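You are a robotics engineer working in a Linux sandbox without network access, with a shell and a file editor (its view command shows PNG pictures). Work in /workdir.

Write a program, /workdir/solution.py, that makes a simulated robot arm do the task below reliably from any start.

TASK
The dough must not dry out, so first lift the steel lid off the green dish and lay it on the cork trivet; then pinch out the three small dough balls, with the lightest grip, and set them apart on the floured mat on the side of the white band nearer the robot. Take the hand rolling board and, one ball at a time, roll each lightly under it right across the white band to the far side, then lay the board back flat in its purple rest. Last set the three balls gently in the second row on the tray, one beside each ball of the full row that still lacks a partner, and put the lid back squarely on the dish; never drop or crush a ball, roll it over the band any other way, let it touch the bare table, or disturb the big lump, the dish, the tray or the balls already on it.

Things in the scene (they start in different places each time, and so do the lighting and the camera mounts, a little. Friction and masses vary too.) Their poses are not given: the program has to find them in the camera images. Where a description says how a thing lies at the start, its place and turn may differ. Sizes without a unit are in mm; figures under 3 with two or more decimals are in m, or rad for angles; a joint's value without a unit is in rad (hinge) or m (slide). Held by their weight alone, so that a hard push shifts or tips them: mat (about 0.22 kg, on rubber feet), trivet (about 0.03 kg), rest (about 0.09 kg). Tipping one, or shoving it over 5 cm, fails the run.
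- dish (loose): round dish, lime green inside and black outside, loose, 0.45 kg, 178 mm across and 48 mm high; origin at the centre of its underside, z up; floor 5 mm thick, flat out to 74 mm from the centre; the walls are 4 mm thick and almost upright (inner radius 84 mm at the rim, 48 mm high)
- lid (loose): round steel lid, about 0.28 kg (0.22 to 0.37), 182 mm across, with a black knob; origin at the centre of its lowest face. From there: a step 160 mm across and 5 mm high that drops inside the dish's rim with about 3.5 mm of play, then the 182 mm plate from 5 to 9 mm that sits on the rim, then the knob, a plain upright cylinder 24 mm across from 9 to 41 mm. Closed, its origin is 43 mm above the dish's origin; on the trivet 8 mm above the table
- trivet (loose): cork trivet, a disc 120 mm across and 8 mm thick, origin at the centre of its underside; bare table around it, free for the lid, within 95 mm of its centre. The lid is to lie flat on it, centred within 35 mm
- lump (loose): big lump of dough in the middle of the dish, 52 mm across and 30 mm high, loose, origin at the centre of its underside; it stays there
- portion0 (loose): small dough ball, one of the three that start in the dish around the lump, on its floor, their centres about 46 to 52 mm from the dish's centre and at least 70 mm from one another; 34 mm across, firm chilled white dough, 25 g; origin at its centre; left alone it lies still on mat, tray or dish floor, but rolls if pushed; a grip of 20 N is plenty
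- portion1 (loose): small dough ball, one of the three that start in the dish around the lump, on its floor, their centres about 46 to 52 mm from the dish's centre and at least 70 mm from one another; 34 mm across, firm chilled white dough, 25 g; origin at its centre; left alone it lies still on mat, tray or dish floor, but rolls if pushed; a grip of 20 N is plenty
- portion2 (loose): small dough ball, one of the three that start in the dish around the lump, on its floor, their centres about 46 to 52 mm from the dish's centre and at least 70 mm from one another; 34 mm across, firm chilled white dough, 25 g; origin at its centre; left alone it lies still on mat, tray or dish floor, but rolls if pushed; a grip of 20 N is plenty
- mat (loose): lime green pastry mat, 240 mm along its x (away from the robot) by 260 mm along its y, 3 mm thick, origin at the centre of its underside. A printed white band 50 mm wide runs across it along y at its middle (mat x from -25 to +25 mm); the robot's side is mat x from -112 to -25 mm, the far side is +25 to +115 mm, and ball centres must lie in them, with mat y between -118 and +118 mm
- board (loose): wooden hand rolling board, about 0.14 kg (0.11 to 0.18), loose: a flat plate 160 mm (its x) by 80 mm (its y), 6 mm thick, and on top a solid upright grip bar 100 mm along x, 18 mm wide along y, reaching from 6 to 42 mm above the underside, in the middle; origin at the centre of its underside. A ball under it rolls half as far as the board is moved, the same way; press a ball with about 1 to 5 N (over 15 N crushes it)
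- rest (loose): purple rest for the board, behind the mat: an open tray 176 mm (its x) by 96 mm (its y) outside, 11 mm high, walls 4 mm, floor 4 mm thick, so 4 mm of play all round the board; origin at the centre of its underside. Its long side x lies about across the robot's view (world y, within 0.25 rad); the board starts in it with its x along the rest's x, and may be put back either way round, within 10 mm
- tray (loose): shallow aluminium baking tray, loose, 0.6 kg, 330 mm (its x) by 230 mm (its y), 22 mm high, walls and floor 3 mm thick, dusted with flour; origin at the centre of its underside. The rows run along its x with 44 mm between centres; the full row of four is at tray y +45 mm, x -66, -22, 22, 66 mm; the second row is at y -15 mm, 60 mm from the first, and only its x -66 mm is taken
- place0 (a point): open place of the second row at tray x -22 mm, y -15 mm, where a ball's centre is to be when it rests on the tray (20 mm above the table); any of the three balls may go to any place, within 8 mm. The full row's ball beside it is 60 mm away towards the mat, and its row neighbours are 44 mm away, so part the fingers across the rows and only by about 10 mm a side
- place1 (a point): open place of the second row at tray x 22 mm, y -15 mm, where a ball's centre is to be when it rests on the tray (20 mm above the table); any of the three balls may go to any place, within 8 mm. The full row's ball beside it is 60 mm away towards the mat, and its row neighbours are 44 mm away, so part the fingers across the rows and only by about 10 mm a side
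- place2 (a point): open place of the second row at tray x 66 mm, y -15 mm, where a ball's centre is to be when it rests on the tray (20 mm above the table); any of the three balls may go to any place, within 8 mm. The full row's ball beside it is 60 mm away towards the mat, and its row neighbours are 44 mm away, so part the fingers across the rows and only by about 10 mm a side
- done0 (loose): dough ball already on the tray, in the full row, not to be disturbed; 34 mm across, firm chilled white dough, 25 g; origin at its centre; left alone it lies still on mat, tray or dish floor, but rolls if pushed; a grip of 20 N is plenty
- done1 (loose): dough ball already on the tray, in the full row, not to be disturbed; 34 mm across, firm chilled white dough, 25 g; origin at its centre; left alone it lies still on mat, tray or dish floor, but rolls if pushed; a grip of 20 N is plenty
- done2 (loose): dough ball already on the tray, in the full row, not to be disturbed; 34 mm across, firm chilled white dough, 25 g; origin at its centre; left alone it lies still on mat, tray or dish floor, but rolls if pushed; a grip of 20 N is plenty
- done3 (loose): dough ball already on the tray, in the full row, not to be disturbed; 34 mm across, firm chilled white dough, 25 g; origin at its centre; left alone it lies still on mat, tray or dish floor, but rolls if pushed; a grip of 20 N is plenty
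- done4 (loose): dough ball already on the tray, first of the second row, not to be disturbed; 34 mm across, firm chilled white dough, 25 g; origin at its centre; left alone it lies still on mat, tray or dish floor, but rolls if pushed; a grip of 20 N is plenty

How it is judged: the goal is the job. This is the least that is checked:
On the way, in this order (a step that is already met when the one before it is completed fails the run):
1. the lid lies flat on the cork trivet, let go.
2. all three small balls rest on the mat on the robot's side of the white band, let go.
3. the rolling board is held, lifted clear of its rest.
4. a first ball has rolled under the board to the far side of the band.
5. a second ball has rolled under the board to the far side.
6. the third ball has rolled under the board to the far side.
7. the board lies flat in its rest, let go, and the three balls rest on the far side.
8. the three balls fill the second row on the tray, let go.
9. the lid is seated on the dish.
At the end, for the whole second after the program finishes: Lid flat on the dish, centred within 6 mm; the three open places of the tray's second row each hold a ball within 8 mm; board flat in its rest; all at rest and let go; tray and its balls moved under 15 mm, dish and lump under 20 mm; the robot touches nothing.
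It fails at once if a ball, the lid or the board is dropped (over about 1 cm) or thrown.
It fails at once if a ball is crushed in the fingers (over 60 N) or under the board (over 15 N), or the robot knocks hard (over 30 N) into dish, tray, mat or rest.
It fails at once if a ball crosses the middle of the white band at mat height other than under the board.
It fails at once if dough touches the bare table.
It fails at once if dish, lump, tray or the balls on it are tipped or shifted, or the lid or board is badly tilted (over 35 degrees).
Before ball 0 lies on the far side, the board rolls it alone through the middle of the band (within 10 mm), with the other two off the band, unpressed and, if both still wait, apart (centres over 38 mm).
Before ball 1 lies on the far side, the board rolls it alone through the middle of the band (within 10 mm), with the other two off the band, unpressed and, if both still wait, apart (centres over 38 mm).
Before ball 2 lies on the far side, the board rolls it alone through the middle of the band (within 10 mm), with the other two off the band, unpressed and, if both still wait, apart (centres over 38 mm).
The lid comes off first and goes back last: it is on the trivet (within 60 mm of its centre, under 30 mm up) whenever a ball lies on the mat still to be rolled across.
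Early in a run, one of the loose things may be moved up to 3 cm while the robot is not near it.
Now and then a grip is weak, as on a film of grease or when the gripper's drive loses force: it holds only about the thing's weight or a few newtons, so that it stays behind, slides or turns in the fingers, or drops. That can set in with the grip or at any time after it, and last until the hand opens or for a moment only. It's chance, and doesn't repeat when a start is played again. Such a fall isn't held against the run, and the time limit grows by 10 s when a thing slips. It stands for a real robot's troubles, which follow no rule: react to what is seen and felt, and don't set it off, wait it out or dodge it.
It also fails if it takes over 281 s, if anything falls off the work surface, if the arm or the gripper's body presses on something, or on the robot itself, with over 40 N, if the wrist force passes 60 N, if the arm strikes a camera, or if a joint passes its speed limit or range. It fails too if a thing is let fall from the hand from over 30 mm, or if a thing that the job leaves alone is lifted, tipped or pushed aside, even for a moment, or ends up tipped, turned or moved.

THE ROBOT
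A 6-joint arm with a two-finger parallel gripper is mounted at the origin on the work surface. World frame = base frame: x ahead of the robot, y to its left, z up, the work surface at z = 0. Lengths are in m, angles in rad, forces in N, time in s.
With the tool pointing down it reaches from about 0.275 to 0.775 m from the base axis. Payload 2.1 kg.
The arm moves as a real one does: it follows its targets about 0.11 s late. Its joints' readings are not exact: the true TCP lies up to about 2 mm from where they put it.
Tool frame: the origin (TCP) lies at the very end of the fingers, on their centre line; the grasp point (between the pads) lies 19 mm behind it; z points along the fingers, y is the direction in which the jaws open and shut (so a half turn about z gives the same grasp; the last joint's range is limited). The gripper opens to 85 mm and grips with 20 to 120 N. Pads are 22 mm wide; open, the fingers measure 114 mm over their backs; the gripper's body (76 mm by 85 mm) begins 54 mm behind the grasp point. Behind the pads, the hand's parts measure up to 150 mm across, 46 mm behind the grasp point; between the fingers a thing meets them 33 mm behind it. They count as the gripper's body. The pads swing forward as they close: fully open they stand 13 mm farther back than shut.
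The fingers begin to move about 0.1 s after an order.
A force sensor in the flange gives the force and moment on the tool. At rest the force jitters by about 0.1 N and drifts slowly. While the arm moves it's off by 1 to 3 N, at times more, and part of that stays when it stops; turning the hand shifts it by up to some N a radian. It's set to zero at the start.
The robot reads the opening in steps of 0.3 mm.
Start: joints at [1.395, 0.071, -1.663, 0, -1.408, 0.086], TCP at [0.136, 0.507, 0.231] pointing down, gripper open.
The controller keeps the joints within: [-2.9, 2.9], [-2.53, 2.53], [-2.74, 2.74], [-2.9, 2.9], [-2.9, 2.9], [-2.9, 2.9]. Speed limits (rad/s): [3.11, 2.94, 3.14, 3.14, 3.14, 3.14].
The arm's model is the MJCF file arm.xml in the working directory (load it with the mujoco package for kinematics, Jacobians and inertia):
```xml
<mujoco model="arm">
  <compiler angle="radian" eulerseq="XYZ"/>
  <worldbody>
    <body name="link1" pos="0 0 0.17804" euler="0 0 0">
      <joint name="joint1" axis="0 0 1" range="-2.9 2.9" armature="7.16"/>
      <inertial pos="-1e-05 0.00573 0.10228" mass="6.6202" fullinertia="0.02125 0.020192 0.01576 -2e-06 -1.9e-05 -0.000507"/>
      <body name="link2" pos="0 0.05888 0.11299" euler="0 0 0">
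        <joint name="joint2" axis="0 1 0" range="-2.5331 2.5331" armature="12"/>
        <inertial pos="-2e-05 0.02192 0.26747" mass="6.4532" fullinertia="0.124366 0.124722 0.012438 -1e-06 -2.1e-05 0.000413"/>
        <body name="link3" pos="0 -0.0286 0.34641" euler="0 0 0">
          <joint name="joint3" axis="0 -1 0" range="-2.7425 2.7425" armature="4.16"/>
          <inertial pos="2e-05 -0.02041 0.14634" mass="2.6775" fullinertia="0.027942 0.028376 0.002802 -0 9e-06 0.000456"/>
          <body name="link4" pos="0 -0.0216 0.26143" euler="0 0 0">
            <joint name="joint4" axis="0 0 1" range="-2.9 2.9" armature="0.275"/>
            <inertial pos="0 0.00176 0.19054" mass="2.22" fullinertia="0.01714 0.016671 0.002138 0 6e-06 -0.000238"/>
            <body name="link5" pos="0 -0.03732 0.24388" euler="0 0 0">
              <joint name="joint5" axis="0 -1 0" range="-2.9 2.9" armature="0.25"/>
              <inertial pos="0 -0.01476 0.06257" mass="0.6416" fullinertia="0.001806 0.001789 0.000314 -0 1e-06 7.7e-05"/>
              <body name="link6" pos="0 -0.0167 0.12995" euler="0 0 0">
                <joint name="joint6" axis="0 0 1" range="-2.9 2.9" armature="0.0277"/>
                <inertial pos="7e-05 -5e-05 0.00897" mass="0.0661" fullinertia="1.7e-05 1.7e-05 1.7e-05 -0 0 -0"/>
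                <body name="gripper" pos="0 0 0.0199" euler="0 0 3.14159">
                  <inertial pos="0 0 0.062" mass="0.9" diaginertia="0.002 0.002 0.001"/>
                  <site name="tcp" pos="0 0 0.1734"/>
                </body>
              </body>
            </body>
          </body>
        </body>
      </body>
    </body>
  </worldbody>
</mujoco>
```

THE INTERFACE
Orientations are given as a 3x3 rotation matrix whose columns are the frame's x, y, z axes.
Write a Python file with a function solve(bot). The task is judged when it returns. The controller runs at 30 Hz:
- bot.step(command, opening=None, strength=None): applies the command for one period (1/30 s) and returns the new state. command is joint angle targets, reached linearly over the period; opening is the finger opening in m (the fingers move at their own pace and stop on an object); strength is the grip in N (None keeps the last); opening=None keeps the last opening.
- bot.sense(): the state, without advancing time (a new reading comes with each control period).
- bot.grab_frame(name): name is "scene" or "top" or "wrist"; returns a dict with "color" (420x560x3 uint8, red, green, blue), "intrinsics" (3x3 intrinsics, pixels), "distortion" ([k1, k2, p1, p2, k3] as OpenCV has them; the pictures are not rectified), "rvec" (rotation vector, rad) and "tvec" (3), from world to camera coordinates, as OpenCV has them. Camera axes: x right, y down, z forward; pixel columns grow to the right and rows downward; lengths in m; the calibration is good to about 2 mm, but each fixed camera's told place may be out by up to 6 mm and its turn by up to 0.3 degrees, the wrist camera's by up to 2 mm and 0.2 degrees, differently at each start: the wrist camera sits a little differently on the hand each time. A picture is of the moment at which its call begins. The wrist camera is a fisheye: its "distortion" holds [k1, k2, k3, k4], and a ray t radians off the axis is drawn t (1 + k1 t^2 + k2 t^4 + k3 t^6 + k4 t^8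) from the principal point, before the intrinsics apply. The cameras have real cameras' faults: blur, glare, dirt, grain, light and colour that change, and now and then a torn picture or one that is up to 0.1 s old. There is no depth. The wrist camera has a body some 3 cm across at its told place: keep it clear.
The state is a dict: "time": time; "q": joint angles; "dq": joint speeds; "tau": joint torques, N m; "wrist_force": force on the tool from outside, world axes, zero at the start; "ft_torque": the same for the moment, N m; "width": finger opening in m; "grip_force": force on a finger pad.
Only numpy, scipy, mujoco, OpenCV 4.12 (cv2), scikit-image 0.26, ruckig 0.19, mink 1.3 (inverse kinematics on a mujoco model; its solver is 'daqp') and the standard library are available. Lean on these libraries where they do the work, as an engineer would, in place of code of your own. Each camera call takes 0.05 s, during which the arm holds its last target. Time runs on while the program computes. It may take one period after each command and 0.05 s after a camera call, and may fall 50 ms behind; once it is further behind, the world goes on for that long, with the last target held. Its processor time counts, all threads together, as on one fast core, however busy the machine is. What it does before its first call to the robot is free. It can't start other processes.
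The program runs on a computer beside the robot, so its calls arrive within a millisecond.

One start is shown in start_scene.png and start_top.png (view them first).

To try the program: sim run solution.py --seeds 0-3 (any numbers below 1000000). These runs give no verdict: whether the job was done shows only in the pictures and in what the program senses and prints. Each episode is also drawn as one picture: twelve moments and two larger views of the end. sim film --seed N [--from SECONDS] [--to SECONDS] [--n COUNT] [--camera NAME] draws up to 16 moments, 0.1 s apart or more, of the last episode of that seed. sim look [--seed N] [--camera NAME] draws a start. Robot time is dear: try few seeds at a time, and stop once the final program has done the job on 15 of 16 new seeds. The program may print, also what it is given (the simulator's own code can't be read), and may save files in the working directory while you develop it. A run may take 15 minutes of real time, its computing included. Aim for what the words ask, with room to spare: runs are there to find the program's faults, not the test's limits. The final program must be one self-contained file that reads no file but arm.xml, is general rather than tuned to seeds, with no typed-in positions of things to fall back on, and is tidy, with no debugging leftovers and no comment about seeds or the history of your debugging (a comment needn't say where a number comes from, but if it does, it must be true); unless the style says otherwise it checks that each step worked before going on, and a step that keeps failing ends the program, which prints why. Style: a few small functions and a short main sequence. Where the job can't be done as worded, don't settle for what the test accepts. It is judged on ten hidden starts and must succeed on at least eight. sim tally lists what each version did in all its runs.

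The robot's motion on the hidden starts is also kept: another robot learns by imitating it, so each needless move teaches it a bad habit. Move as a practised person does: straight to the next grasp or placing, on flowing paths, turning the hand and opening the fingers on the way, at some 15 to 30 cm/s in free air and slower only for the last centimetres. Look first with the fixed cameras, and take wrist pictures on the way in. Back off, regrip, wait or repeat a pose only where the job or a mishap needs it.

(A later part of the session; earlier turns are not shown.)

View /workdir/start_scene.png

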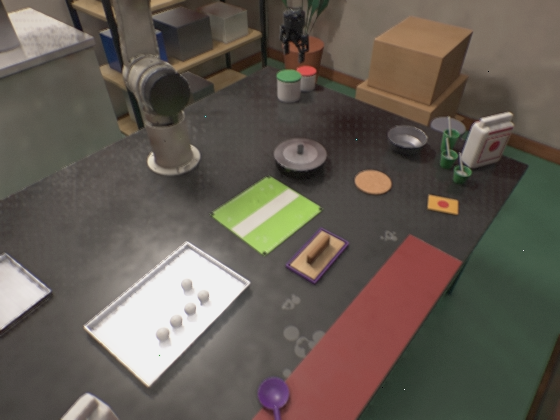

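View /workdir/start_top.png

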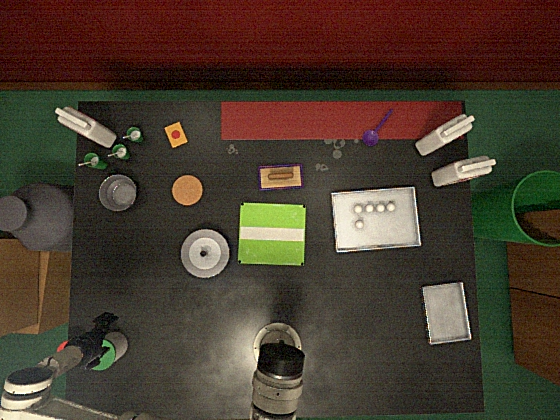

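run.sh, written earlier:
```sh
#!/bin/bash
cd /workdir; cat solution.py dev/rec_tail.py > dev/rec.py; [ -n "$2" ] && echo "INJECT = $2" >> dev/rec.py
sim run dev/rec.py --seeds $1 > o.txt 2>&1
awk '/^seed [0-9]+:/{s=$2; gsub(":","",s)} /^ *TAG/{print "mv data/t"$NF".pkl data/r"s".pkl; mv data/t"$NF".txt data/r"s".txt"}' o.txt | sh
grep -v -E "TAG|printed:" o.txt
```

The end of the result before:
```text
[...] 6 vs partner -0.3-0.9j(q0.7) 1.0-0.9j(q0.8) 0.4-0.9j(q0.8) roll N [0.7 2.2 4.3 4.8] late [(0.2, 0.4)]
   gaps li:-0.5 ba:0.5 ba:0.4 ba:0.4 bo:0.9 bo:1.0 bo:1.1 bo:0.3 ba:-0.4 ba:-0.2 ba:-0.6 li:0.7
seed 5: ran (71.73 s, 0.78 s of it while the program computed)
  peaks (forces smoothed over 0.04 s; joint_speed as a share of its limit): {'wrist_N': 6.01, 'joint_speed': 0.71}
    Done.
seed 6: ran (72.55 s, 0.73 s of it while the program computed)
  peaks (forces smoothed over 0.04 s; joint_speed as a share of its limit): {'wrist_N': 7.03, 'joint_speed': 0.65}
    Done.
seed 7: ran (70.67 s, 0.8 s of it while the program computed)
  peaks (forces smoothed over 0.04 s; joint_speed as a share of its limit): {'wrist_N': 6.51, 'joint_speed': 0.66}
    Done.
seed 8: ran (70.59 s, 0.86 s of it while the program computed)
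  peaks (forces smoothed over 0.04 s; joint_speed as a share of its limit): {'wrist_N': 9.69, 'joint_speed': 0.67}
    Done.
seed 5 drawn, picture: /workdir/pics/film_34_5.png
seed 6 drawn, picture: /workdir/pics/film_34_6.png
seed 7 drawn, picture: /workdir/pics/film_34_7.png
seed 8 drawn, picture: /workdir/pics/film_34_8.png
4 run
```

```bash
cd /workdir; python dev/ana.py 5 6 7 8; python - <<'E'
import sys; sys.path.insert(0,'dev'); from ed import Ed
e=Ed()
e.rep('''        self.mount = world_to_camera(bot.grab_frame("wrist")) @ self.tcp()
''','')
e.rep('''        self.end = np.array([hand.xy.real, hand.xy.imag, hand.z, hand.yaw])
''','''        self.end = np.array([hand.xy.real, hand.xy.imag, hand.z, hand.yaw])
        self.tick()
        self.mount = world_to_camera(bot.grab_frame("wrist")) @ self.tcp()
''')
e.save()
t=Ed('dev/rec_tail.py')
t.rep("""        for k, delay, span, extra in INJECT:
            if len(_grasps) > k and 0 <= s.last['time'] - _grasps[k][0] - delay < span: o = _grasps[k][1] + extra""","""        for name, k, delay, span, extra in INJECT:
            g = [x for x in _grasps if x[2] == name]
            if len(g) > k and 0 <= s.last['time'] - g[k][0] - delay < span: o = g[k][1] + extra""")
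t.rep("arm.state['width'])); print","arm.state['width'], thing.name)); print")
t.save()
E
dev/run.sh 12-13 "[('lid',0,.75,.2,.004),('ball',0,1.0,.2,.004),('board',0,1.0,.2,.004),('ball',5,.9,.2,.004)]"
```

```text
5 vs partner -2.0+2.4j(q0.7) -0.1+3.1j(q0.8) 0.0+1.4j(q0.9) roll N [1.1 2.6 4.4 5. ] late [(0.2, 0.38)]
   gaps li:-0.4 ba:0.5 ba:0.3 ba:0.5 bo:0.5 bo:0.4 bo:0.4 bo:0.3 ba:-0.4 ba:-0.5 ba:-0.5 li:0.8
6 vs partner 0.4-1.1j(q0.6) 3.4-1.0j(q0.8) 1.9-1.0j(q0.9) roll N [0.6 2.1 4.1 4.3] late [(0.2, 0.39)]
   gaps li:-0.5 ba:0.3 ba:0.4 ba:0.4 bo:0.9 bo:1.1 bo:1.0 bo:0.3 ba:-7.7 ba:-0.6 ba:-0.5 li:0.7
7 vs partner -10.9-3.6j(q0.2) 0.1+1.5j(q0.9) 0.9+0.7j(q0.7) roll N [0.6 2.1 4.2 4.5] late [(0.2, 0.38)]
   gaps li:-0.4 ba:0.3 ba:0.5 ba:0.3 bo:0.6 bo:0.6 bo:0.7 bo:-0.1 ba:-0.3 ba:-0.4 ba:-0.4 li:0.7
8 vs partner 3.5-0.4j(q0.8) 3.5-0.3j(q0.8) 3.7-0.6j(q0.8) roll N [0.9 2.3 4.6 5.3] late [(0.2, 0.43)]
   gaps li:-0.4 ba:0.5 ba:0.7 ba:0.6 bo:0.8 bo:0.8 bo:1.1 bo:0.3 ba:2.5 ba:-0.5 ba:-0.5 li:0.8
seed 12: ran (25.78 s, 0.53 s of it while the program computed)
  peaks (forces smoothed over 0.04 s; joint_speed as a share of its limit): {'wrist_N': 4.73, 'joint_speed': 0.38}
    uncover: the lid slipped out of the fingers [t=4.0]
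    uncover: the fingers missed the lid [t=9.9]
    uncover: the fingers missed the lid [t=14.4]
    uncover: the fingers missed the lid [t=18.9]
    uncover: the fingers missed the lid [t=23.5]
    Stopped: uncover failed 5 times, last because the fingers missed the lid [t=23.5] [t=23.5]
seed 13: ran (117.54 s, 1.44 s of it while the program computed)
  peaks (forces smoothed over 0.04 s; joint_speed as a share of its limit): {'wrist_N': 13.31, 'joint_speed': 0.6}
    uncover: the lid slipped out of the fingers [t=4.2]
    ball_to_mat: the ball slipped out of the fingers [t=16.3]
    roll_balls: the board slipped out of the fingers [t=40.4]
    roll_balls: the board will not go into the rest [t=52.2]
    roll_balls: a ball has yet to cross the band [t=55.6]
    ball_to_tray: the ball slipped out of the fingers [t=90.4]
    ball_to_tray: the wrist camera does not show the ball clearly [t=93.7]
    Done.
seed 12 drawn, picture: /workdir/pics/film_36_12.png
seed 13 drawn, picture: /workdir/pics/film_36_13.png
2 run
```

```bash
cd /workdir; awk '$1<11' data/r12.txt; echo; awk '($1>4&&$1<24)||($1>39&&$1<58)||($1>89&&$1<101)||/: /' data/r13.txt | grep -v "spot dish"; python dev/showt.py 12 5.3,5.4,6.2; cp m.png p.png;  python dev/showt.py 13 5.6,17.7,41.8,48,52.5,91.7; python dev/plot.py 6 48.9-51.5 t | awk 'NR%3==0'; grep -A3 -B6 "gap 2.5" data/r8.txt
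```

View /workdir/p.png

View /workdir/m.png

```text
    0.20 search 473-71j yaw 0.00 z 0.000 score 0.92
    0.20 search 490-394j yaw -1.57 z 0.000 score 0.89
    0.20 search 370+340j yaw 0.00 z 0.043 score 0.93
    0.20 search 680-60j yaw 1.74 z 0.004 score 0.76
    0.20 search 575+430j yaw 0.00 z 0.000 score 0.91
    1.30 spot lid     362.3  346.7 yaw -0.000 off 10.2 dz  -0.0 q 1.00 d 0.22 hyaw 1.31  
    1.68 spot trivet  569.5  434.2 yaw -0.000 off  6.9 dz  -0.0 q 1.00 d 0.24 hyaw 1.31  
    1.68 spot lid     363.8  347.4 yaw -0.000 off  1.7 dz  -0.0 q 1.00 d 0.12 hyaw 1.31  
    2.57 spot lid     364.7  347.4 yaw -0.000 off  0.9 dz   0.0 q 1.00 d 0.08 hyaw 1.31  
    2.95 spot trivet  592.1  442.7 yaw -0.000 off 24.1 dz  -0.0 q 0.94 d 0.19 hyaw 1.31  
    2.95 spot lid     363.1  347.9 yaw  0.001 off  0.8 dz   0.0 q 1.00 d 0.08 hyaw 1.31  
    2.95 spot lid     363.2  348.0 yaw  0.001 off  0.1 dz   0.4 q 1.00 d 0.08 hyaw 1.31 free 
    2.95 GRASP lid w 23.0 yaw 1.31
    3.67 spot lid     415.8  370.3 yaw  0.001 off  0.5 dz   0.0 q 0.93 d 0.08 hyaw 1.31 free 
    3.67 spot trivet  592.7  444.1 yaw -0.000 off  1.6 dz  -0.0 q 1.00 d 0.14 hyaw 1.31  
    3.67 spot dish    364.1  347.6 yaw -0.000 off  0.7 dz   0.0 q 0.30 d 0.13 hyaw 1.31  NONE
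    4.05 spot lid     517.6  404.3 yaw -0.000 off  8.0 dz  -6.2 q 0.33 d 0.09 hyaw 1.31 free NONE
    4.05 spot trivet  592.6  445.8 yaw -0.000 off  1.6 dz  -0.0 q 0.67 d 0.06 hyaw 1.31  
    4.05 spot dish    363.7  348.9 yaw -0.000 off  1.8 dz   0.0 q 0.69 d 0.23 hyaw 1.31  
    5.33 search 372+341j yaw -0.00 z 0.044 score 0.56
    5.33 spot lid     361.9  347.4 yaw -0.001 off 11.9 dz  -5.6 q 0.69 d 0.30 hyaw 1.31 free 
    5.88 spot trivet  591.4  445.5 yaw -0.000 off  1.2 dz  -0.0 q 0.66 d 0.05 hyaw 1.31  
    5.88 spot lid     360.0  346.8 yaw -0.001 off 13.4 dz  -7.8 q 0.63 d 0.27 hyaw 1.31 free 
    6.30 spot trivet  590.6  443.9 yaw -0.000 off  1.8 dz  -0.0 q 0.63 d 0.12 hyaw 1.31  
    6.30 spot lid     368.6  346.8 yaw -0.001 off  8.6 dz   7.9 q 0.71 d 0.15 hyaw 1.31 free 
    6.48 spot trivet  591.1  443.3 yaw -0.000 off  0.7 dz  -0.0 q 0.63 d 0.17 hyaw 1.31  
    6.48 spot lid     361.2  346.0 yaw -0.001 off  7.5 dz -12.9 q 0.65 d 0.11 hyaw 1.31 free 
    6.70 spot trivet  591.5  443.2 yaw -0.000 off  0.4 dz  -0.0 q 0.63 d 0.19 hyaw 1.31  
    6.70 spot lid     361.6  346.5 yaw -0.001 off  7.1 dz -13.9 q 0.73 d 0.09 hyaw 1.31 free 
    9.25 spot lid     362.4  346.3 yaw -0.001 off  0.8 dz   2.9 q 0.73 d 0.08 hyaw 1.31 free 

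uncover: the lid slipped out of the fingers [t=4.2]
    5.46 search 552+302j yaw -0.00 z 0.004 score 0.84
    5.46 spot lid     552.6  301.6 yaw -0.001 off  1.2 dz  -5.7 q 1.00 d 0.12 hyaw 1.31 free 
    5.64 spot trivet  681.5  324.1 yaw -0.000 off 40.5 dz  -0.0 q 0.08 d 0.08 hyaw 1.31  NONE
    5.64 spot lid     552.6  301.6 yaw -0.001 off  0.0 dz   0.2 q 1.00 d 0.12 hyaw 1.31 free 
    5.83 spot trivet  682.0  324.8 yaw -0.000 off 41.1 dz  -0.0 q 0.08 d 0.08 hyaw 1.31  NONE
    5.83 spot lid     552.8  301.6 yaw -0.001 off  0.2 dz   0.2 q 0.98 d 0.11 hyaw 1.31 free 
    9.28 spot lid     552.9  300.3 yaw -0.001 off  1.3 dz   0.5 q 1.00 d 0.08 hyaw 1.31 free 
    9.76 spot trivet  683.7  322.9 yaw -0.000 off 42.4 dz  -0.0 q 0.09 d 0.11 hyaw 1.31  NONE
    9.76 spot lid     553.4  300.3 yaw -0.001 off  0.8 dz  -0.1 q 1.00 d 0.08 hyaw 1.31 free 
    9.76 spot lid     553.4  300.3 yaw -0.001 off  0.0 dz   0.0 q 1.00 d 0.08 hyaw 1.31 free 
    9.76 GRASP lid w 23.0 yaw 1.31
   10.21 spot lid     551.6  299.2 yaw -0.001 off  0.1 dz   0.0 q 1.00 d 0.08 hyaw 1.31 free 
   10.21 spot trivet  684.1  322.8 yaw -0.000 off 42.8 dz  -0.0 q 0.09 d 0.11 hyaw 1.31  NONE
   10.59 spot lid     578.7  305.7 yaw -0.000 off  0.2 dz  -0.1 q 0.93 d 0.08 hyaw 1.31 free 
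   10.59 spot trivet  602.4  333.4 yaw -0.000 off 42.9 dz  -0.0 q 0.11 d 0.05 hyaw 1.31  NONE
   12.11 TOUCH lid gap -0.8 offset -1.3-0.8j -18.9
   12.31 spot lid     642.2  315.4 yaw -0.001 off  1.0 dz   0.0 q 0.60 d 0.08 hyaw 1.31  
   12.31 CONFIRM lid 1.0
   12.47 search 360+228j yaw -0.00 z 0.022 score 0.88
   12.47 search 420+291j yaw -0.00 z 0.022 score 0.79
   12.47 search 333+312j yaw -0.00 z 0.022 score 0.42
   13.32 spot ball    416.4  287.9 yaw  0.000 off  5.1 dz  -0.0 q 0.87 d 0.18 hyaw 1.31  
   13.32 spot ball    335.4  309.4 yaw -0.000 off  3.3 dz  -0.0 q 0.97 d 0.25 hyaw 1.31  
   13.32 spot ball    360.4  228.0 yaw -0.000 off  0.0 dz   0.0 q 0.00 d 0.26 hyaw 1.31  NONE
   13.71 spot ball    416.7  286.6 yaw  0.000 off  1.3 dz  -0.0 q 1.00 d 0.07 hyaw 1.31  
   13.71 spot ball    335.3  308.3 yaw -0.000 off  1.1 dz  -0.0 q 0.97 d 0.14 hyaw 1.31  
   13.71 spot ball    356.1  230.8 yaw  0.000 off  5.1 dz   0.0 q 0.25 d 0.15 hyaw 1.31  NONE
   13.93 spot ball    416.9  285.9 yaw  0.000 off  0.6 dz  -0.0 q 1.00 d 0.03 hyaw 1.31  
   13.93 spot ball    335.5  307.7 yaw -0.000 off  0.6 dz  -0.0 q 1.00 d 0.09 hyaw 1.31  
   13.93 spot ball    361.0  227.2 yaw  0.000 off  1.0 dz  -0.0 q 1.00 d 0.11 hyaw 1.31  
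   14.78 spot ball    360.9  226.0 yaw  0.000 off  1.2 dz  -0.0 q 1.00 d 0.08 hyaw 1.31  
   15.03 GRASP ball w 32.4 yaw 1.31
   16.11 spot mat     495.6  -23.4 yaw  0.040 off 27.0 dz   0.0 q 0.76 d 0.26 hyaw 1.31  
   16.32 spot mat     496.4  -24.6 yaw  0.040 off  1.4 dz   0.0 q 0.85 d 0.20 hyaw 1.31  
ball_to_mat: the ball slipped out of the fingers [t=16.3]
   17.57 search 435+195j yaw -0.01 z 0.020 score 0.65
   17.57 search 501+90j yaw -0.01 z 0.020 score 0.31
   17.76 spot ball    439.7  193.9 yaw -0.005 off  5.4 dz  -0.0 q 0.92 d 0.07 hyaw 1.31  
   18.11 spot ball    439.3  194.7 yaw -0.005 off  0.9 dz  -0.0 q 0.84 d 0.04 hyaw 1.31  
   18.59 spot ball    417.8  287.1 yaw  0.000 off  1.5 dz  -0.0 q 0.97 d 0.07 hyaw 1.36  
   18.59 spot ball    336.7  309.0 yaw -0.000 off  1.8 dz   0.0 q 1.00 d 0.15 hyaw 1.36  
   18.59 spot ball    438.3  193.6 yaw -0.005 off  1.4 dz  -0.0 q 0.88 d 0.05 hyaw 1.36  
   19.01 spot ball    417.0  287.7 yaw  0.000 off  0.9 dz  -0.0 q 1.00 d 0.03 hyaw 1.83  
   19.01 spot ball    335.5  308.7 yaw -0.000 off  1.2 dz   0.0 q 1.00 d 0.11 hyaw 1.83  
   19.01 spot ball    438.1  194.2 yaw -0.005 off  0.6 dz  -0.0 q 0.74 d 0.07 hyaw 1.83  
   21.69 spot ball    439.4  192.2 yaw -0.005 off  2.4 dz  -0.0 q 0.03 d 0.09 hyaw 2.25  NONE
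   21.94 GRASP ball w 32.4 yaw 2.25
   22.99 spot mat     495.2  -21.9 yaw  0.046 off  2.9 dz  -0.0 q 0.29 d 0.24 hyaw 2.25  NONE
   23.21 spot mat     497.2  -23.5 yaw  0.047 off  1.3 dz   0.0 q 0.73 d 0.20 hyaw 2.25  
   39.11 spot rest    686.5  -28.2 yaw  1.669 off  0.4 dz   0.0 q 1.00 d 0.08 hyaw 1.67  
   39.11 spot board   687.3  -27.1 yaw  1.668 off  1.1 dz  -0.0 q 1.00 d 0.08 hyaw 1.67  
   39.11 spot board   687.1  -27.7 yaw  1.668 off  0.6 dz  -2.4 q 1.00 d 0.08 hyaw 1.67 free 
   39.11 GRASP board w 17.2 yaw 1.67
   40.06 spot board   577.5  -56.0 yaw  1.053 off  0.7 dz  -2.5 q 1.00 d 0.08 hyaw 1.05 free 
   40.44 spot board   487.2  -74.7 yaw  0.644 off 12.2 dz -11.9 q 0.65 d 0.07 hyaw 0.48 free 
roll_balls: the board slipped out of the fingers [t=40.4]
   41.73 search 494-77j yaw 0.59 z 0.024 score 0.67
   41.73 spot board   490.7  -76.0 yaw  0.629 off  3.7 dz -11.1 q 0.82 d 0.03 hyaw 0.14 free 
   42.18 spot rest    688.0  -31.2 yaw  1.669 off  3.4 dz  -0.0 q 1.00 d 0.20 hyaw 0.14  
   42.18 spot board   490.7  -76.0 yaw  0.628 off  0.1 dz  -0.1 q 0.82 d 0.03 hyaw 0.14 free 
   42.50 spot rest    688.5  -28.7 yaw  1.681 off  2.6 dz   0.0 q 0.97 d 0.18 hyaw 0.29  
   42.50 spot board   490.4  -75.3 yaw  0.631 off  0.7 dz   8.1 q 0.77 d 0.03 hyaw 0.29 free 
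   45.38 spot board   492.9  -72.9 yaw  0.625 off  3.5 dz  -8.0 q 0.78 d 0.08 hyaw 0.63 free 
   45.87 spot rest    687.6  -31.0 yaw  1.666 off  2.5 dz   0.0 q 1.00 d 0.12 hyaw 0.63  
   45.87 spot board   494.6  -75.0 yaw  0.644 off  2.2 dz  -5.9 q 0.83 d 0.08 hyaw 0.63 free 
   45.87 spot board   494.5  -74.8 yaw  0.642 off  0.2 dz   0.9 q 0.83 d 0.08 hyaw 0.63 free 
   45.87 GRASP board w 17.2 yaw 0.63
   46.32 spot board   510.0  -72.2 yaw  0.736 off  0.7 dz  -4.1 q 0.81 d 0.08 hyaw 0.71 free 
   46.73 spot board   609.9  -48.7 yaw  1.253 off  0.2 dz  -0.5 q 0.83 d 0.08 hyaw 1.24 free 
   47.65 TOUCH board gap 6.0 offset 3.5-2.2j -28.9
   47.80 spot board   688.0  -31.1 yaw  1.660 off  0.3 dz   0.3 q 0.78 d 0.08 hyaw 1.65 free 
   47.80 spot board   688.0  -31.1 yaw  1.659 off  0.3 dz   0.3 q 0.78 d 0.08 hyaw 1.65 free 
   47.80 spot rest    686.6  -28.0 yaw  1.667 off  3.2 dz   0.0 q 1.00 d 0.08 hyaw 1.65  
   48.78 TOUCH board gap 5.9 offset 3.5-2.2j -28.9
   48.93 spot board   686.5  -27.8 yaw  1.671 off  0.6 dz   3.1 q 0.83 d 0.08 hyaw 1.65 free 
   48.93 spot board   686.5  -27.9 yaw  1.670 off  0.5 dz   2.8 q 0.81 d 0.08 hyaw 1.65 free 
   48.93 spot rest    686.5  -28.0 yaw  1.668 off  0.1 dz   0.0 q 0.98 d 0.08 hyaw 1.65  
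   49.75 TOUCH board gap 7.8 offset 3.6-1.8j -27.0
   49.90 spot board   687.3  -27.9 yaw  1.668 off  0.1 dz   0.2 q 0.81 d 0.08 hyaw 1.65 free 
   49.90 spot board   687.1  -28.0 yaw  1.667 off  0.2 dz   1.1 q 0.83 d 0.08 hyaw 1.65 free 
   49.90 spot rest    686.4  -28.1 yaw  1.668 off  0.1 dz   0.0 q 1.00 d 0.08 hyaw 1.65  
   50.65 TOUCH board gap 7.9 offset 3.6-1.8j -27.0
   50.80 spot board   686.9  -28.0 yaw  1.661 off  0.5 dz   1.6 q 0.75 d 0.08 hyaw 1.65 free 
   50.80 spot board   687.4  -28.2 yaw  1.667 off  0.2 dz  -0.5 q 0.81 d 0.08 hyaw 1.65 free 
   50.80 spot rest    686.4  -28.4 yaw  1.668 off  0.2 dz   0.0 q 1.00 d 0.08 hyaw 1.65  
   51.62 TOUCH board gap 7.0 offset 3.6-1.8j -27.0
   51.77 spot board   686.7  -28.2 yaw  1.665 off  0.6 dz   2.7 q 0.83 d 0.08 hyaw 1.65 free 
   51.77 spot board   686.7  -28.3 yaw  1.666 off  0.6 dz   2.8 q 0.83 d 0.08 hyaw 1.65 free 
   51.77 spot rest    686.3  -28.5 yaw  1.667 off  0.1 dz   0.0 q 1.00 d 0.08 hyaw 1.65  
roll_balls: the board will not go into the rest [t=52.2]
   52.78 spot board   685.8  -28.8 yaw  1.668 off  0.4 dz  -1.3 q 0.81 d 0.08 hyaw 1.65 free 
   53.20 spot board   689.0  -28.7 yaw  1.672 off  1.4 dz  -7.3 q 0.81 d 0.08 hyaw 1.65 free 
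   53.42 spot board   685.9  -29.2 yaw  1.666 off  1.0 dz   5.9 q 0.84 d 0.08 hyaw 1.65 free 
   53.63 spot board   685.8  -28.9 yaw  1.668 off  0.5 dz  -1.5 q 0.81 d 0.08 hyaw 1.65 free 
   54.22 TOUCH board gap 9.2 offset 4.0-1.5j -25.1
   54.37 spot board   686.5  -28.7 yaw  1.668 off  0.1 dz   1.1 q 0.81 d 0.08 hyaw 1.65 free 
   54.37 spot board   686.5  -28.7 yaw  1.668 off  0.1 dz   1.1 q 0.81 d 0.08 hyaw 1.65 free 
   54.37 spot rest    686.4  -28.3 yaw  1.670 off  0.2 dz   0.0 q 1.00 d 0.08 hyaw 1.65  
   55.18 TOUCH board gap 8.9 offset 4.0-1.5j -25.1
   55.33 spot board   688.4  -28.3 yaw  1.672 off  1.2 dz  -7.4 q 0.78 d 0.08 hyaw 1.65 free 
   55.33 spot board   688.3  -28.3 yaw  1.672 off  1.2 dz  -7.0 q 0.78 d 0.08 hyaw 1.65 free 
   55.58 spot rest    686.4  -28.6 yaw  1.668 off  0.3 dz   0.0 q 1.00 d 0.08 hyaw 1.65  
   55.58 spot board   686.2  -25.8 yaw  1.651 off  2.5 dz   0.0 q 1.00 d 0.08 hyaw 1.65  
   55.58 CONFIRM board 2.5
roll_balls: a ball has yet to cross the band [t=55.6]
   55.90 spot rest    686.4  -28.6 yaw  1.666 off  0.0 dz   0.0 q 0.97 d 0.08 hyaw 1.65  
   55.90 spot board   686.5  -24.9 yaw  1.653 off  1.0 dz  -0.0 q 1.00 d 0.08 hyaw 1.65  
   56.12 spot rest    686.5  -28.1 yaw  1.670 off  0.4 dz   0.0 q 0.97 d 0.08 hyaw 1.65  
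   56.12 spot board   686.4  -24.3 yaw  1.655 off  0.5 dz  -0.0 q 1.00 d 0.08 hyaw 1.65  
   89.10 GRASP ball w 32.4 yaw -0.08
   90.10 spot tray    505.8 -292.7 yaw -0.084 off  1.4 dz   0.0 q 0.88 d 0.19 hyaw -0.08  
ball_to_tray: the ball slipped out of the fingers [t=90.4]
   91.62 search 517-136j yaw -0.64 z 0.020 score 0.50
   91.62 search 523-292j yaw -0.64 z 0.020 score 0.35
   91.87 spot ball    518.4 -144.3 yaw -0.643 off  8.5 dz   0.0 q 0.35 d 0.16 hyaw -0.08  NONE
   92.28 spot ball    504.2 -143.7 yaw -0.643 off 14.6 dz   0.0 q 0.31 d 0.11 hyaw -0.09  NONE
   92.47 spot ball    514.8 -140.6 yaw -0.643 off  5.0 dz   0.0 q 0.34 d 0.07 hyaw -0.08  NONE
   92.68 spot ball    514.5 -139.2 yaw -0.643 off  3.8 dz  -0.0 q 0.35 d 0.05 hyaw -0.08  NONE
   92.87 spot ball    514.1 -138.9 yaw -0.643 off  3.8 dz   0.0 q 0.34 d 0.05 hyaw -0.08  NONE
   93.08 spot ball    514.1 -139.0 yaw -0.643 off  3.9 dz   0.0 q 0.35 d 0.05 hyaw -0.08  NONE
   93.27 spot ball    514.2 -138.8 yaw -0.643 off  3.7 dz   0.0 q 0.34 d 0.05 hyaw -0.08  NONE
   93.48 spot ball    513.9 -138.8 yaw -0.643 off  3.9 dz   0.0 q 0.34 d 0.05 hyaw -0.08  NONE
   93.67 spot ball    513.8 -138.8 yaw -0.643 off  4.0 dz   0.0 q 0.38 d 0.05 hyaw -0.08  NONE
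ball_to_tray: the wrist camera does not show the ball clearly [t=93.7]
   94.92 search 526-298j yaw -0.64 z 0.020 score 0.64
   94.92 search 526-301j yaw -0.64 z 0.020 score 0.60
   95.23 spot ball    524.7 -301.4 yaw -0.643 off  3.5 dz  -0.0 q 1.00 d 0.15 hyaw -0.08  
   95.65 spot ball    526.2 -301.0 yaw -0.643 off  1.6 dz  -0.0 q 0.81 d 0.07 hyaw -0.08  
   96.03 spot ball    526.8 -301.7 yaw -0.643 off  0.9 dz  -0.0 q 0.91 d 0.04 hyaw -0.08  
   96.42 spot ball    527.1 -301.5 yaw -0.643 off  0.4 dz  -0.0 q 0.75 d 0.06 hyaw 0.24  
   98.67 spot ball    527.1 -301.2 yaw -0.643 off  0.3 dz  -0.0 q 0.79 d 0.08 hyaw 0.70  
   98.92 GRASP ball w 32.4 yaw 0.70
   99.42 spot tray    509.5 -291.8 yaw -0.081 off  3.8 dz   0.0 q 0.89 d 0.09 hyaw 0.69  
   99.83 spot tray    509.0 -292.0 yaw -0.085 off  0.6 dz   0.0 q 0.97 d 0.10 hyaw 0.33  
48.99 cz 25.84 p [ 492.33 -297.72   41.04] F [ 2.7 -5.9  0.1] M [-0.19 -0.07  0.21] [32.4 19.9]
49.09 cz 18.56 p [ 491.94 -298.45   25.99] F [ 3.1 -5.  -1.3] M [-0.14 -0.1   0.2 ] [32.4 19.9]
49.19 cz 14.61 p [ 491.67 -298.32   17.92] F [ 3.  -6.3  0.1] M [-0.2  -0.05  0.21] [32.4 19.9]
49.29 cz 12.35 p [ 492.38 -298.68   14.95] F [ 3.4 -5.7 -0.2] M [-0.16 -0.11  0.21] [32.4 19.9]
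49.39 cz 11.00 p [ 492.76 -298.87   13.24] F [ 3.2 -5.2 -0.5] M [-0.15 -0.1   0.2 ] [32.4 19.9]
49.49 cz 10.18 p [ 492.71 -298.84   11.76] F [ 2.8 -6.  -0.3] M [-0.17 -0.08  0.21] [32.4 19.9]
49.59 cz 9.65 p [ 492.6  -298.78   10.68] F [ 3.2 -5.8 -0.1] M [-0.18 -0.09  0.22] [33.2  5.9]
49.69 cz 9.15 p [ 492.54 -298.75    9.97] F [ 2.7 -6.1 -0.3] M [-0.17 -0.09  0.22] [33.2  5.7]
49.79 cz 8.65 p [ 492.51 -298.73    9.38] F [ 2.8 -5.6 -0.1] M [-0.17 -0.09  0.2 ] [33.2  5.7]
49.89 cz 8.15 p [ 492.47 -298.71    8.8 ] F [ 2.5 -5.4 -0.7] M [-0.16 -0.09  0.2 ] [33.2  5.7]
49.99 cz 7.65 p [ 492.47 -298.74    8.29] F [ 2.7 -5.3  0.6] M [-0.12 -0.09  0.2 ] [33.2  5.6]
50.09 cz 7.15 p [ 492.43 -298.82    7.8 ] F [ 2.4 -5.1  0.8] M [-0.13 -0.08  0.19] [33.2  5.7]
50.19 cz 6.65 p [ 492.33 -298.87    7.23] F [ 3.  -5.   0.6] M [-0.12 -0.09  0.2 ] [33.2  5.7]
50.29 cz 6.15 p [ 492.29 -298.89    6.69] F [ 2.9 -5.1  0.7] M [-0.13 -0.1   0.2 ] [33.2  5.7]
50.39 cz 5.65 p [ 492.27 -298.91    6.19] F [ 3.  -4.9 -0.1] M [-0.11 -0.11  0.22] [33.2  5.8]
50.49 cz 5.15 p [ 492.26 -298.91    5.67] F [ 3.8 -5.   0.5] M [-0.12 -0.1   0.21] [33.2  5.8]
50.59 cz 4.65 p [ 492.25 -298.91    5.16] F [ 3.6 -5.2  0.6] M [-0.13 -0.11  0.22] [33.2  5.7]
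50.69 cz 4.15 p [ 492.25 -298.92    4.67] F [ 3.7 -5.2  1.2] M [-0.15 -0.1   0.23] [33.2  5.7]
50.79 cz 3.65 p [ 492.26 -298.91    4.16] F [ 3.6 -5.5  1.1] M [-0.17 -0.1   0.21] [33.2  5.7]
50.89 cz 3.15 p [ 492.27 -298.91    3.67] F [ 3.5 -5.3  0.9] M [-0.17 -0.1   0.22] [33.2  5.7]
50.99 cz 2.65 p [ 492.26 -298.91    3.16] F [ 3.2 -5.5  0.6] M [-0.17 -0.1   0.22] [33.2  5.7]
51.09 cz 2.15 p [ 492.26 -298.9     2.66] F [ 3.5 -5.4  0.7] M [-0.18 -0.1   0.21] [33.2  5.7]
51.19 cz 1.65 p [ 492.27 -298.91    2.17] F [ 3.5 -5.5  0.2] M [-0.17 -0.11  0.21] [33.2  5.7]
51.29 cz 1.15 p [ 492.26 -298.9     1.66] F [ 3.3 -5.8  0.2] M [-0.18 -0.1   0.21] [33.2  5.7]
51.39 cz 1.37 p [ 492.29 -298.93    1.27] F [ 2.8 -5.1  7.4] M [-0.03 -0.05  0.21] [33.5  7.5]
51.49 cz 1.37 p [ 492.25 -298.88    1.17] F [ 2.8 -5.  -0.7] M [-0.13 -0.08  0.21] [37.1  0. ]
   43.83 spot ball    503.9   28.6 yaw  0.000 off  0.1 dz  -0.0 q 0.73 d 0.14 hyaw -1.81  
   44.21 spot ball    505.2   27.3 yaw  0.000 off  1.8 dz  -0.0 q 0.97 d 0.04 hyaw -2.01  
   45.09 spot ball    507.0   25.9 yaw  0.000 off  2.4 dz  -0.0 q 1.00 d 0.08 hyaw -2.20  
   45.34 GRASP ball w 32.4 yaw -2.20
   46.51 spot tray    517.3 -276.6 yaw  0.903 off  4.5 dz   0.0 q 0.70 d 0.12 hyaw -2.20  
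   46.89 spot tray    517.7 -276.6 yaw  0.901 off  0.3 dz   0.0 q 1.00 d 0.07 hyaw -2.23  
   47.88 TOUCH ball gap 2.5 offset 0.1+0.0j 11.0
   48.08 spot ball    515.7 -303.9 yaw -0.042 off  0.8 dz  -0.0 q 0.95 d 0.08 hyaw -2.24  
   48.08 CONFIRM ball 0.8
   49.52 spot ball    506.5  103.1 yaw -0.000 off  0.0 dz   0.0 q 0.00 d 0.25 hyaw -2.24  NONE
```

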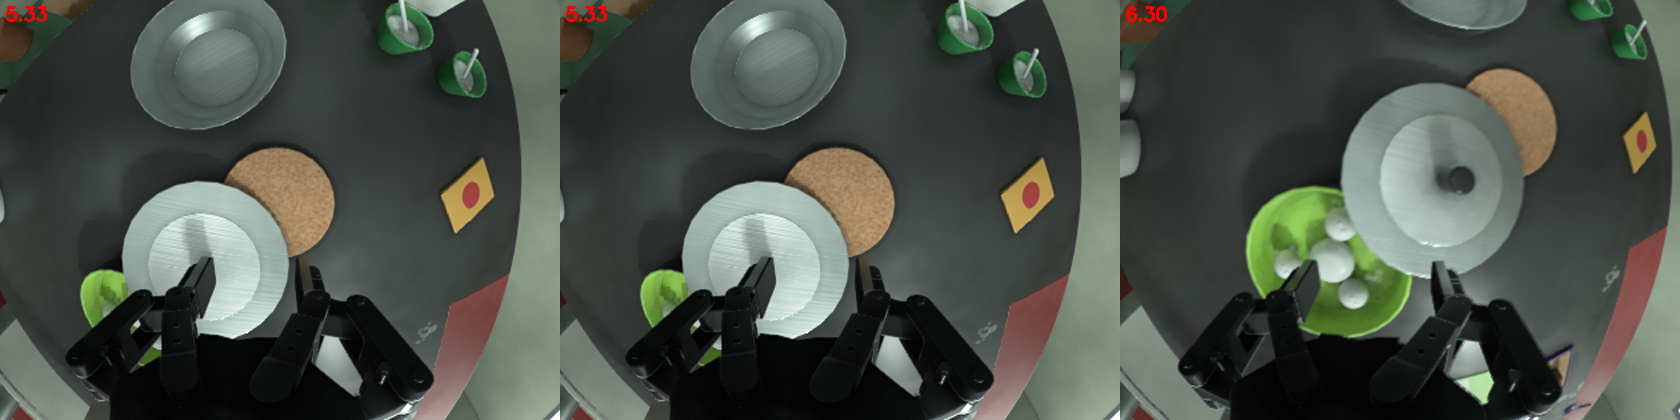

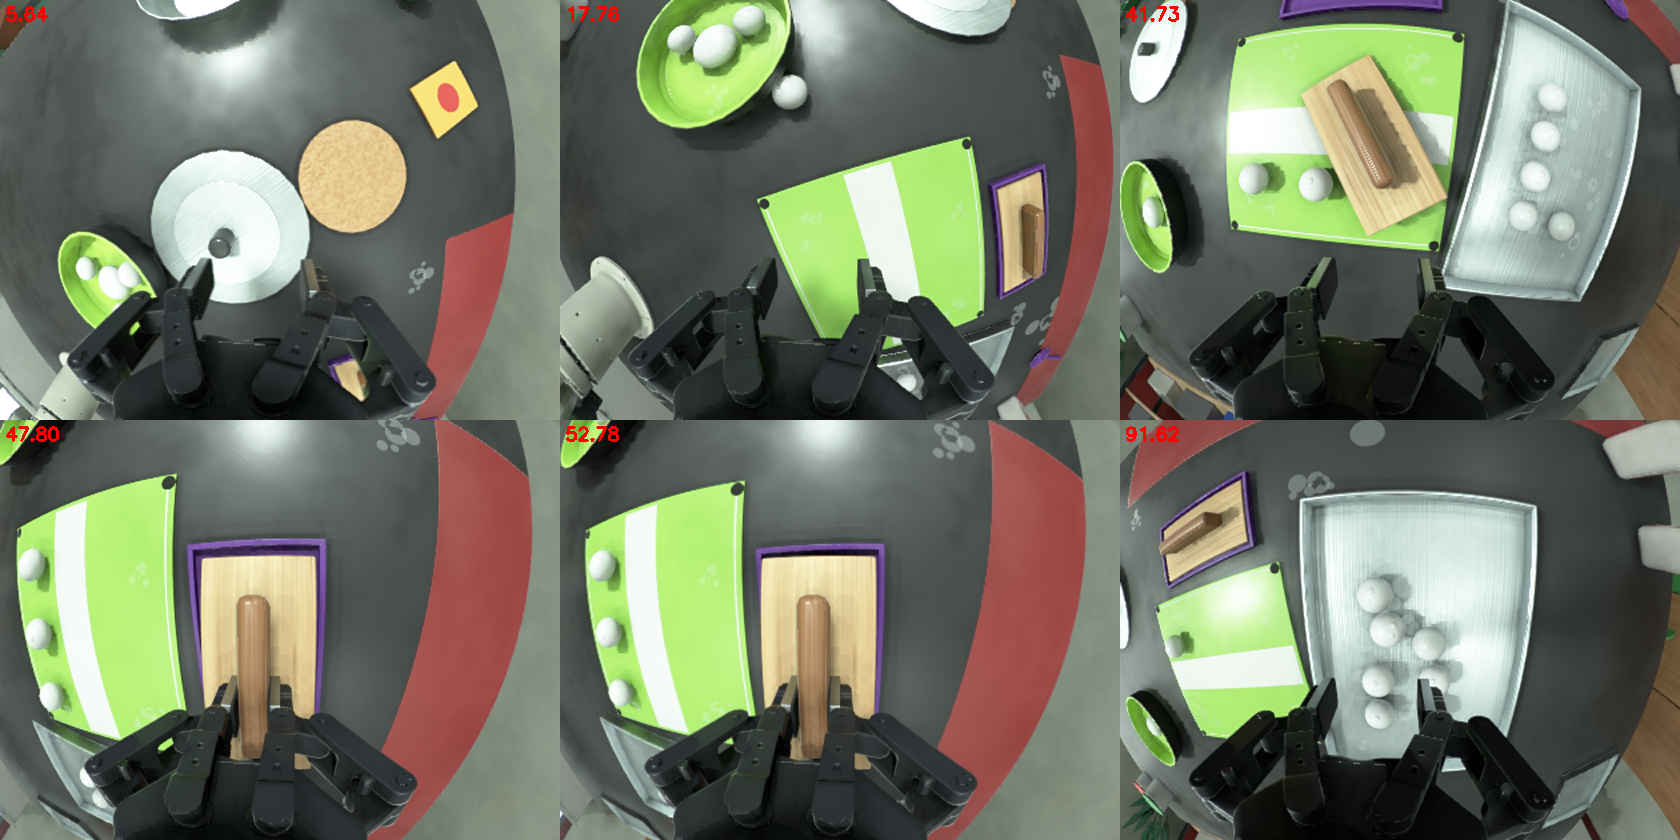

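```bash
cd /workdir; python dev/plot.py 8 45.2-48.1 t | awk 'NR%6==0 || NR>70'; python - <<'E'
import sys; sys.path.insert(0,'dev'); from ed import Ed
e=Ed()
e.rep('''DISH = [ring''','''FALLEN_LID = [*LID, ring(DISH_R, 0.008, -LIME)]  # as large as the open dish, but not green
DISH = [ring''')
e.rep('''        thing.put(search(thing.shape, views, guess, 0.2, swing, 0.005, levels)[0], astray=bool(thing.grip))''','''        shape = FALLEN_LID if thing is self.lid else thing.shape
        thing.put(search(shape, views, guess, 0.2, swing, 0.005, levels)[0], astray=bool(thing.grip))''')
e.rep('0.032 if self.grip is PINCH else 0.04,','0.036 if self.grip is PINCH else 0.055,')
e.rep("    arm.strength = thing.grip.strength\n","    if not thing.astray:  # one that lay tilted is held lightly, so that it can turn flat when set down\n        arm.strength = thing.grip.strength\n")
e.rep("touch_down(arm, z, firm=10, haste=2.2)","touch_down(arm, z, firm=14 if arm.held.astray else 8, haste=2.2)")
e.rep("touch_down(arm, BALL_ON_MAT, firm=4)","touch_down(arm, BALL_ON_MAT)"); e.rep("touch_down(arm, BALL_ON_TRAY, firm=4)","touch_down(arm, BALL_ON_TRAY)")
e.rep("touch_down(arm, BALL_ON_MAT + BALL_R, firm=4, beyond=0.003)","touch_down(arm, BALL_ON_MAT + BALL_R)")
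e.rep("def touch_down(arm, z, firm, haste=4.5, beyond=0.012):","def touch_down(arm, z, firm=4.0, beyond=0.003, haste=4.5):")
e.rep("if touch_down(arm, z, firm=14 if arm.held.astray else 8, haste=2.2) < 0.002:","if touch_down(arm, z, firm=14 if arm.held.astray else 8, beyond=0.012, haste=2.2) < 0.002:")
e.rep("touch_down(arm, LID_ON_TRIVET, firm=10)","touch_down(arm, LID_ON_TRIVET, firm=10, beyond=0.012)")
e.rep("carry(arm, aim, 0.062, table.mat, [table.dish])","carry(arm, aim, 0.062, table.mat, [table.dish, *(other for other in table.balls if other is not ball)])")
e.rep('''        centre = self.dish.pose._replace(z=BALL_IN_DISH)
''','''        rough, _ = search(DISH, views, self.dish.pose, 0.045, 0, 0.003)
        if abs(rough.xy - self.dish.pose.xy) > 0.018:
            self.dish.put(rough)
        centre = self.dish.pose._replace(z=BALL_IN_DISH)
''')
e.save()
E
cat > dev/t11.py <<'E'
from lib import *
for r in sys.argv[1:]:
    V,st=load(r); L=holds(st,.023); t0=L[0][1][0]
    vs=[min((x for x in V if x[1]==n),key=lambda x:abs(x[0]-t0-.2))[2] for n in('top','scene')]
    t=time.time(); p,s=search(DISH,vs,Pose(L[0][0][1],0,0),.045,0,.003); print(r,round(abs(p.xy-L[0][0][1])*1e3,1),round(s,2),round(time.time()-t,3))
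V,st=load(12); vs=[v for t,n,v in V if 5.1<t<5.4]
print(search(FALLEN_LID,vs,Pose(.52+.41j,0,0),.2,0,.005,(.004,.024,.044)))
th=Thing('l',LID,None); th.put(search(FALLEN_LID,vs,Pose(.52+.41j,0,0),.2,0,.005,(.004,.024,.044))[0],True)
for t,n,v in V:
    if n=='wrist' and 5<t<7: print(t,th.spot(v,th.pose,.055,True))
E
python dev/t11.py 1 2 3 4 5 6 7 8 9 10 11
```

```text
45.38 cz 9.02 p [505.3   27.43   9.06] F [ 9.  10.3  0.8] M [0.05 0.09 0.12] [32.4 19.8]
45.58 cz 16.10 p [505.01  27.33  10.29] F [ 9.8 10.6 -0.7] M [ 0.01 -0.01  0.12] [33.5  2.8]
45.77 cz 41.86 p [504.22  26.89  27.02] F [10.  10.6 -1. ] M [ 0.02 -0.    0.12] [32.4 20.2]
45.98 cz 65.45 p [506.4   16.56  56.35] F [10.7 11.1  0.4] M [ 0.07 -0.    0.12] [32.4 20.2]
46.17 cz 70.00 p [508.49 -22.5   70.69] F [11.3 10.5 -0.3] M [ 0.04 -0.01  0.11] [32.4 20.2]
46.38 cz 70.00 p [510.54 -77.84  71.84] F [11.1 10.6  0.2] M [-0.   -0.    0.12] [32.4 20.2]
46.62 cz 70.00 p [ 513.26 -148.3    71.55] F [ 9.5 11.9 -0.2] M [ 0.04 -0.01  0.12] [32.4 20.2]
46.83 cz 70.00 p [ 514.24 -203.19   71.56] F [10.3 11.1 -0.1] M [-0.01 -0.    0.12] [32.4 20.2]
47.08 cz 63.04 p [ 514.   -267.29   70.25] F [10.2 10.   1. ] M [-0.01 -0.01  0.12] [32.4 20.2]
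47.27 cz 35.05 p [ 515.2  -299.33   52.56] F [10.4  9.9 -0.4] M [-0.05  0.    0.12] [32.4 20.2]
47.48 cz 16.98 p [ 515.24 -303.48   23.65] F [10.7  9.4 -0.8] M [-0.    0.    0.11] [32.4 20.2]
47.64 cz 12.35 p [ 515.94 -303.17   15.44] F [10.5 10.4 -0.2] M [ 0.01 -0.02  0.12] [32.4 20.2]
47.67 cz 11.82 p [ 516.12 -303.2    14.73] F [10.2  9.7  0.3] M [ 0.02 -0.02  0.12] [32.4 20.2]
47.71 cz 11.37 p [ 516.25 -303.23   14.11] F [10.2 10.1  0.6] M [ 0.01 -0.02  0.12] [32.4 20.2]
47.74 cz 11.00 p [ 516.29 -303.22   13.5 ] F [ 9.9 10.3  0.2] M [ 0.01 -0.03  0.11] [32.4 20.2]
47.77 cz 10.68 p [ 516.3  -303.22   12.94] F [10.   9.9 -0.1] M [ 0.01 -0.02  0.12] [32.4 20.2]
47.81 cz 10.41 p [ 516.28 -303.21   12.41] F [10.6 10.3 -0.1] M [ 0.01 -0.02  0.12] [32.4 20.2]
47.84 cz 10.18 p [ 516.24 -303.19   11.93] F [10.9 10.1 -0.1] M [ 0.01 -0.01  0.12] [32.4 20.2]
47.88 cz 9.99 p [ 516.22 -303.19   11.54] F [10.1 10.9  5.6] M [0.06 0.05 0.12] [32.4 20.6]
47.91 cz 10.63 p [ 516.23 -303.21   11.36] F [ 9.9 10.8 10.9] M [0.13 0.14 0.12] [32.4 20.9]
47.94 cz 10.63 p [ 516.23 -303.21   11.32] F [ 9.7 11.  10.5] M [0.11 0.14 0.12] [32.4 20.9]
47.98 cz 10.63 p [ 516.24 -303.2    11.32] F [ 9.7 10.9 11.1] M [0.13 0.14 0.12] [32.4 20.9]
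48.01 cz 10.63 p [ 516.19 -303.17   11.18] F [10.6 10.4  0.4] M [ 0.   -0.01  0.12] [36.  0.]
48.04 cz 10.63 p [ 516.16 -303.16   11.14] F [10.2 10.3  0. ] M [ 0.02 -0.    0.12] [40.7  0. ]
48.08 cz 10.74 p [ 516.15 -303.15   11.13] F [10.3 10.5  0.2] M [ 0.01 -0.02  0.11] [43.8  0. ]

1 4.2 0.79 0.016
2 6.7 0.92 0.006
3 15.0 0.78 0.007
4 6.7 0.85 0.006
5 10.8 0.91 0.006
6 9.5 0.85 0.007
7 6.7 0.88 0.006
8 15.0 0.76 0.006
9 6.7 0.83 0.006
10 12.4 0.94 0.006
11 6.7 0.77 0.006
(Pose(xy=np.complex128(0.505+0.40499999999999997j), yaw=np.float64(0.0), z=np.float64(0.024)), np.float32(0.34612247))
5.3333 (Pose(xy=np.complex128(0.5002182930140014+0.40768042142223704j), yaw=np.float64(8.76003823791604e-26), z=np.float64(0.014608049817549531)), np.float64(0.7032773301408097))
5.8833 (Pose(xy=np.complex128(0.49944831833252323+0.40758763471646137j), yaw=np.float64(9.98333174938526e-26), z=np.float64(0.021309643251288837)), np.float64(0.7117772353322882))
6.3 (Pose(xy=np.complex128(0.49780128775199695+0.40567645486266823j), yaw=np.float64(3.9690865198488326e-26), z=np.float64(0.01942059512950057)), np.float64(0.498631055237817))
6.4833 (Pose(xy=np.complex128(0.5053709662180911+0.40488867268974543j), yaw=np.float64(-1.1110433731056134e-26), z=np.float64(0.04062652801165287)), np.float64(0.3481842875480652))
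6.7 (Pose(xy=np.complex128(0.5042533865042997+0.4037853648266015j), yaw=np.float64(1.497559419190056e-26), z=np.float64(0.026907260818208167)), np.float64(0.25561773777008057))
```

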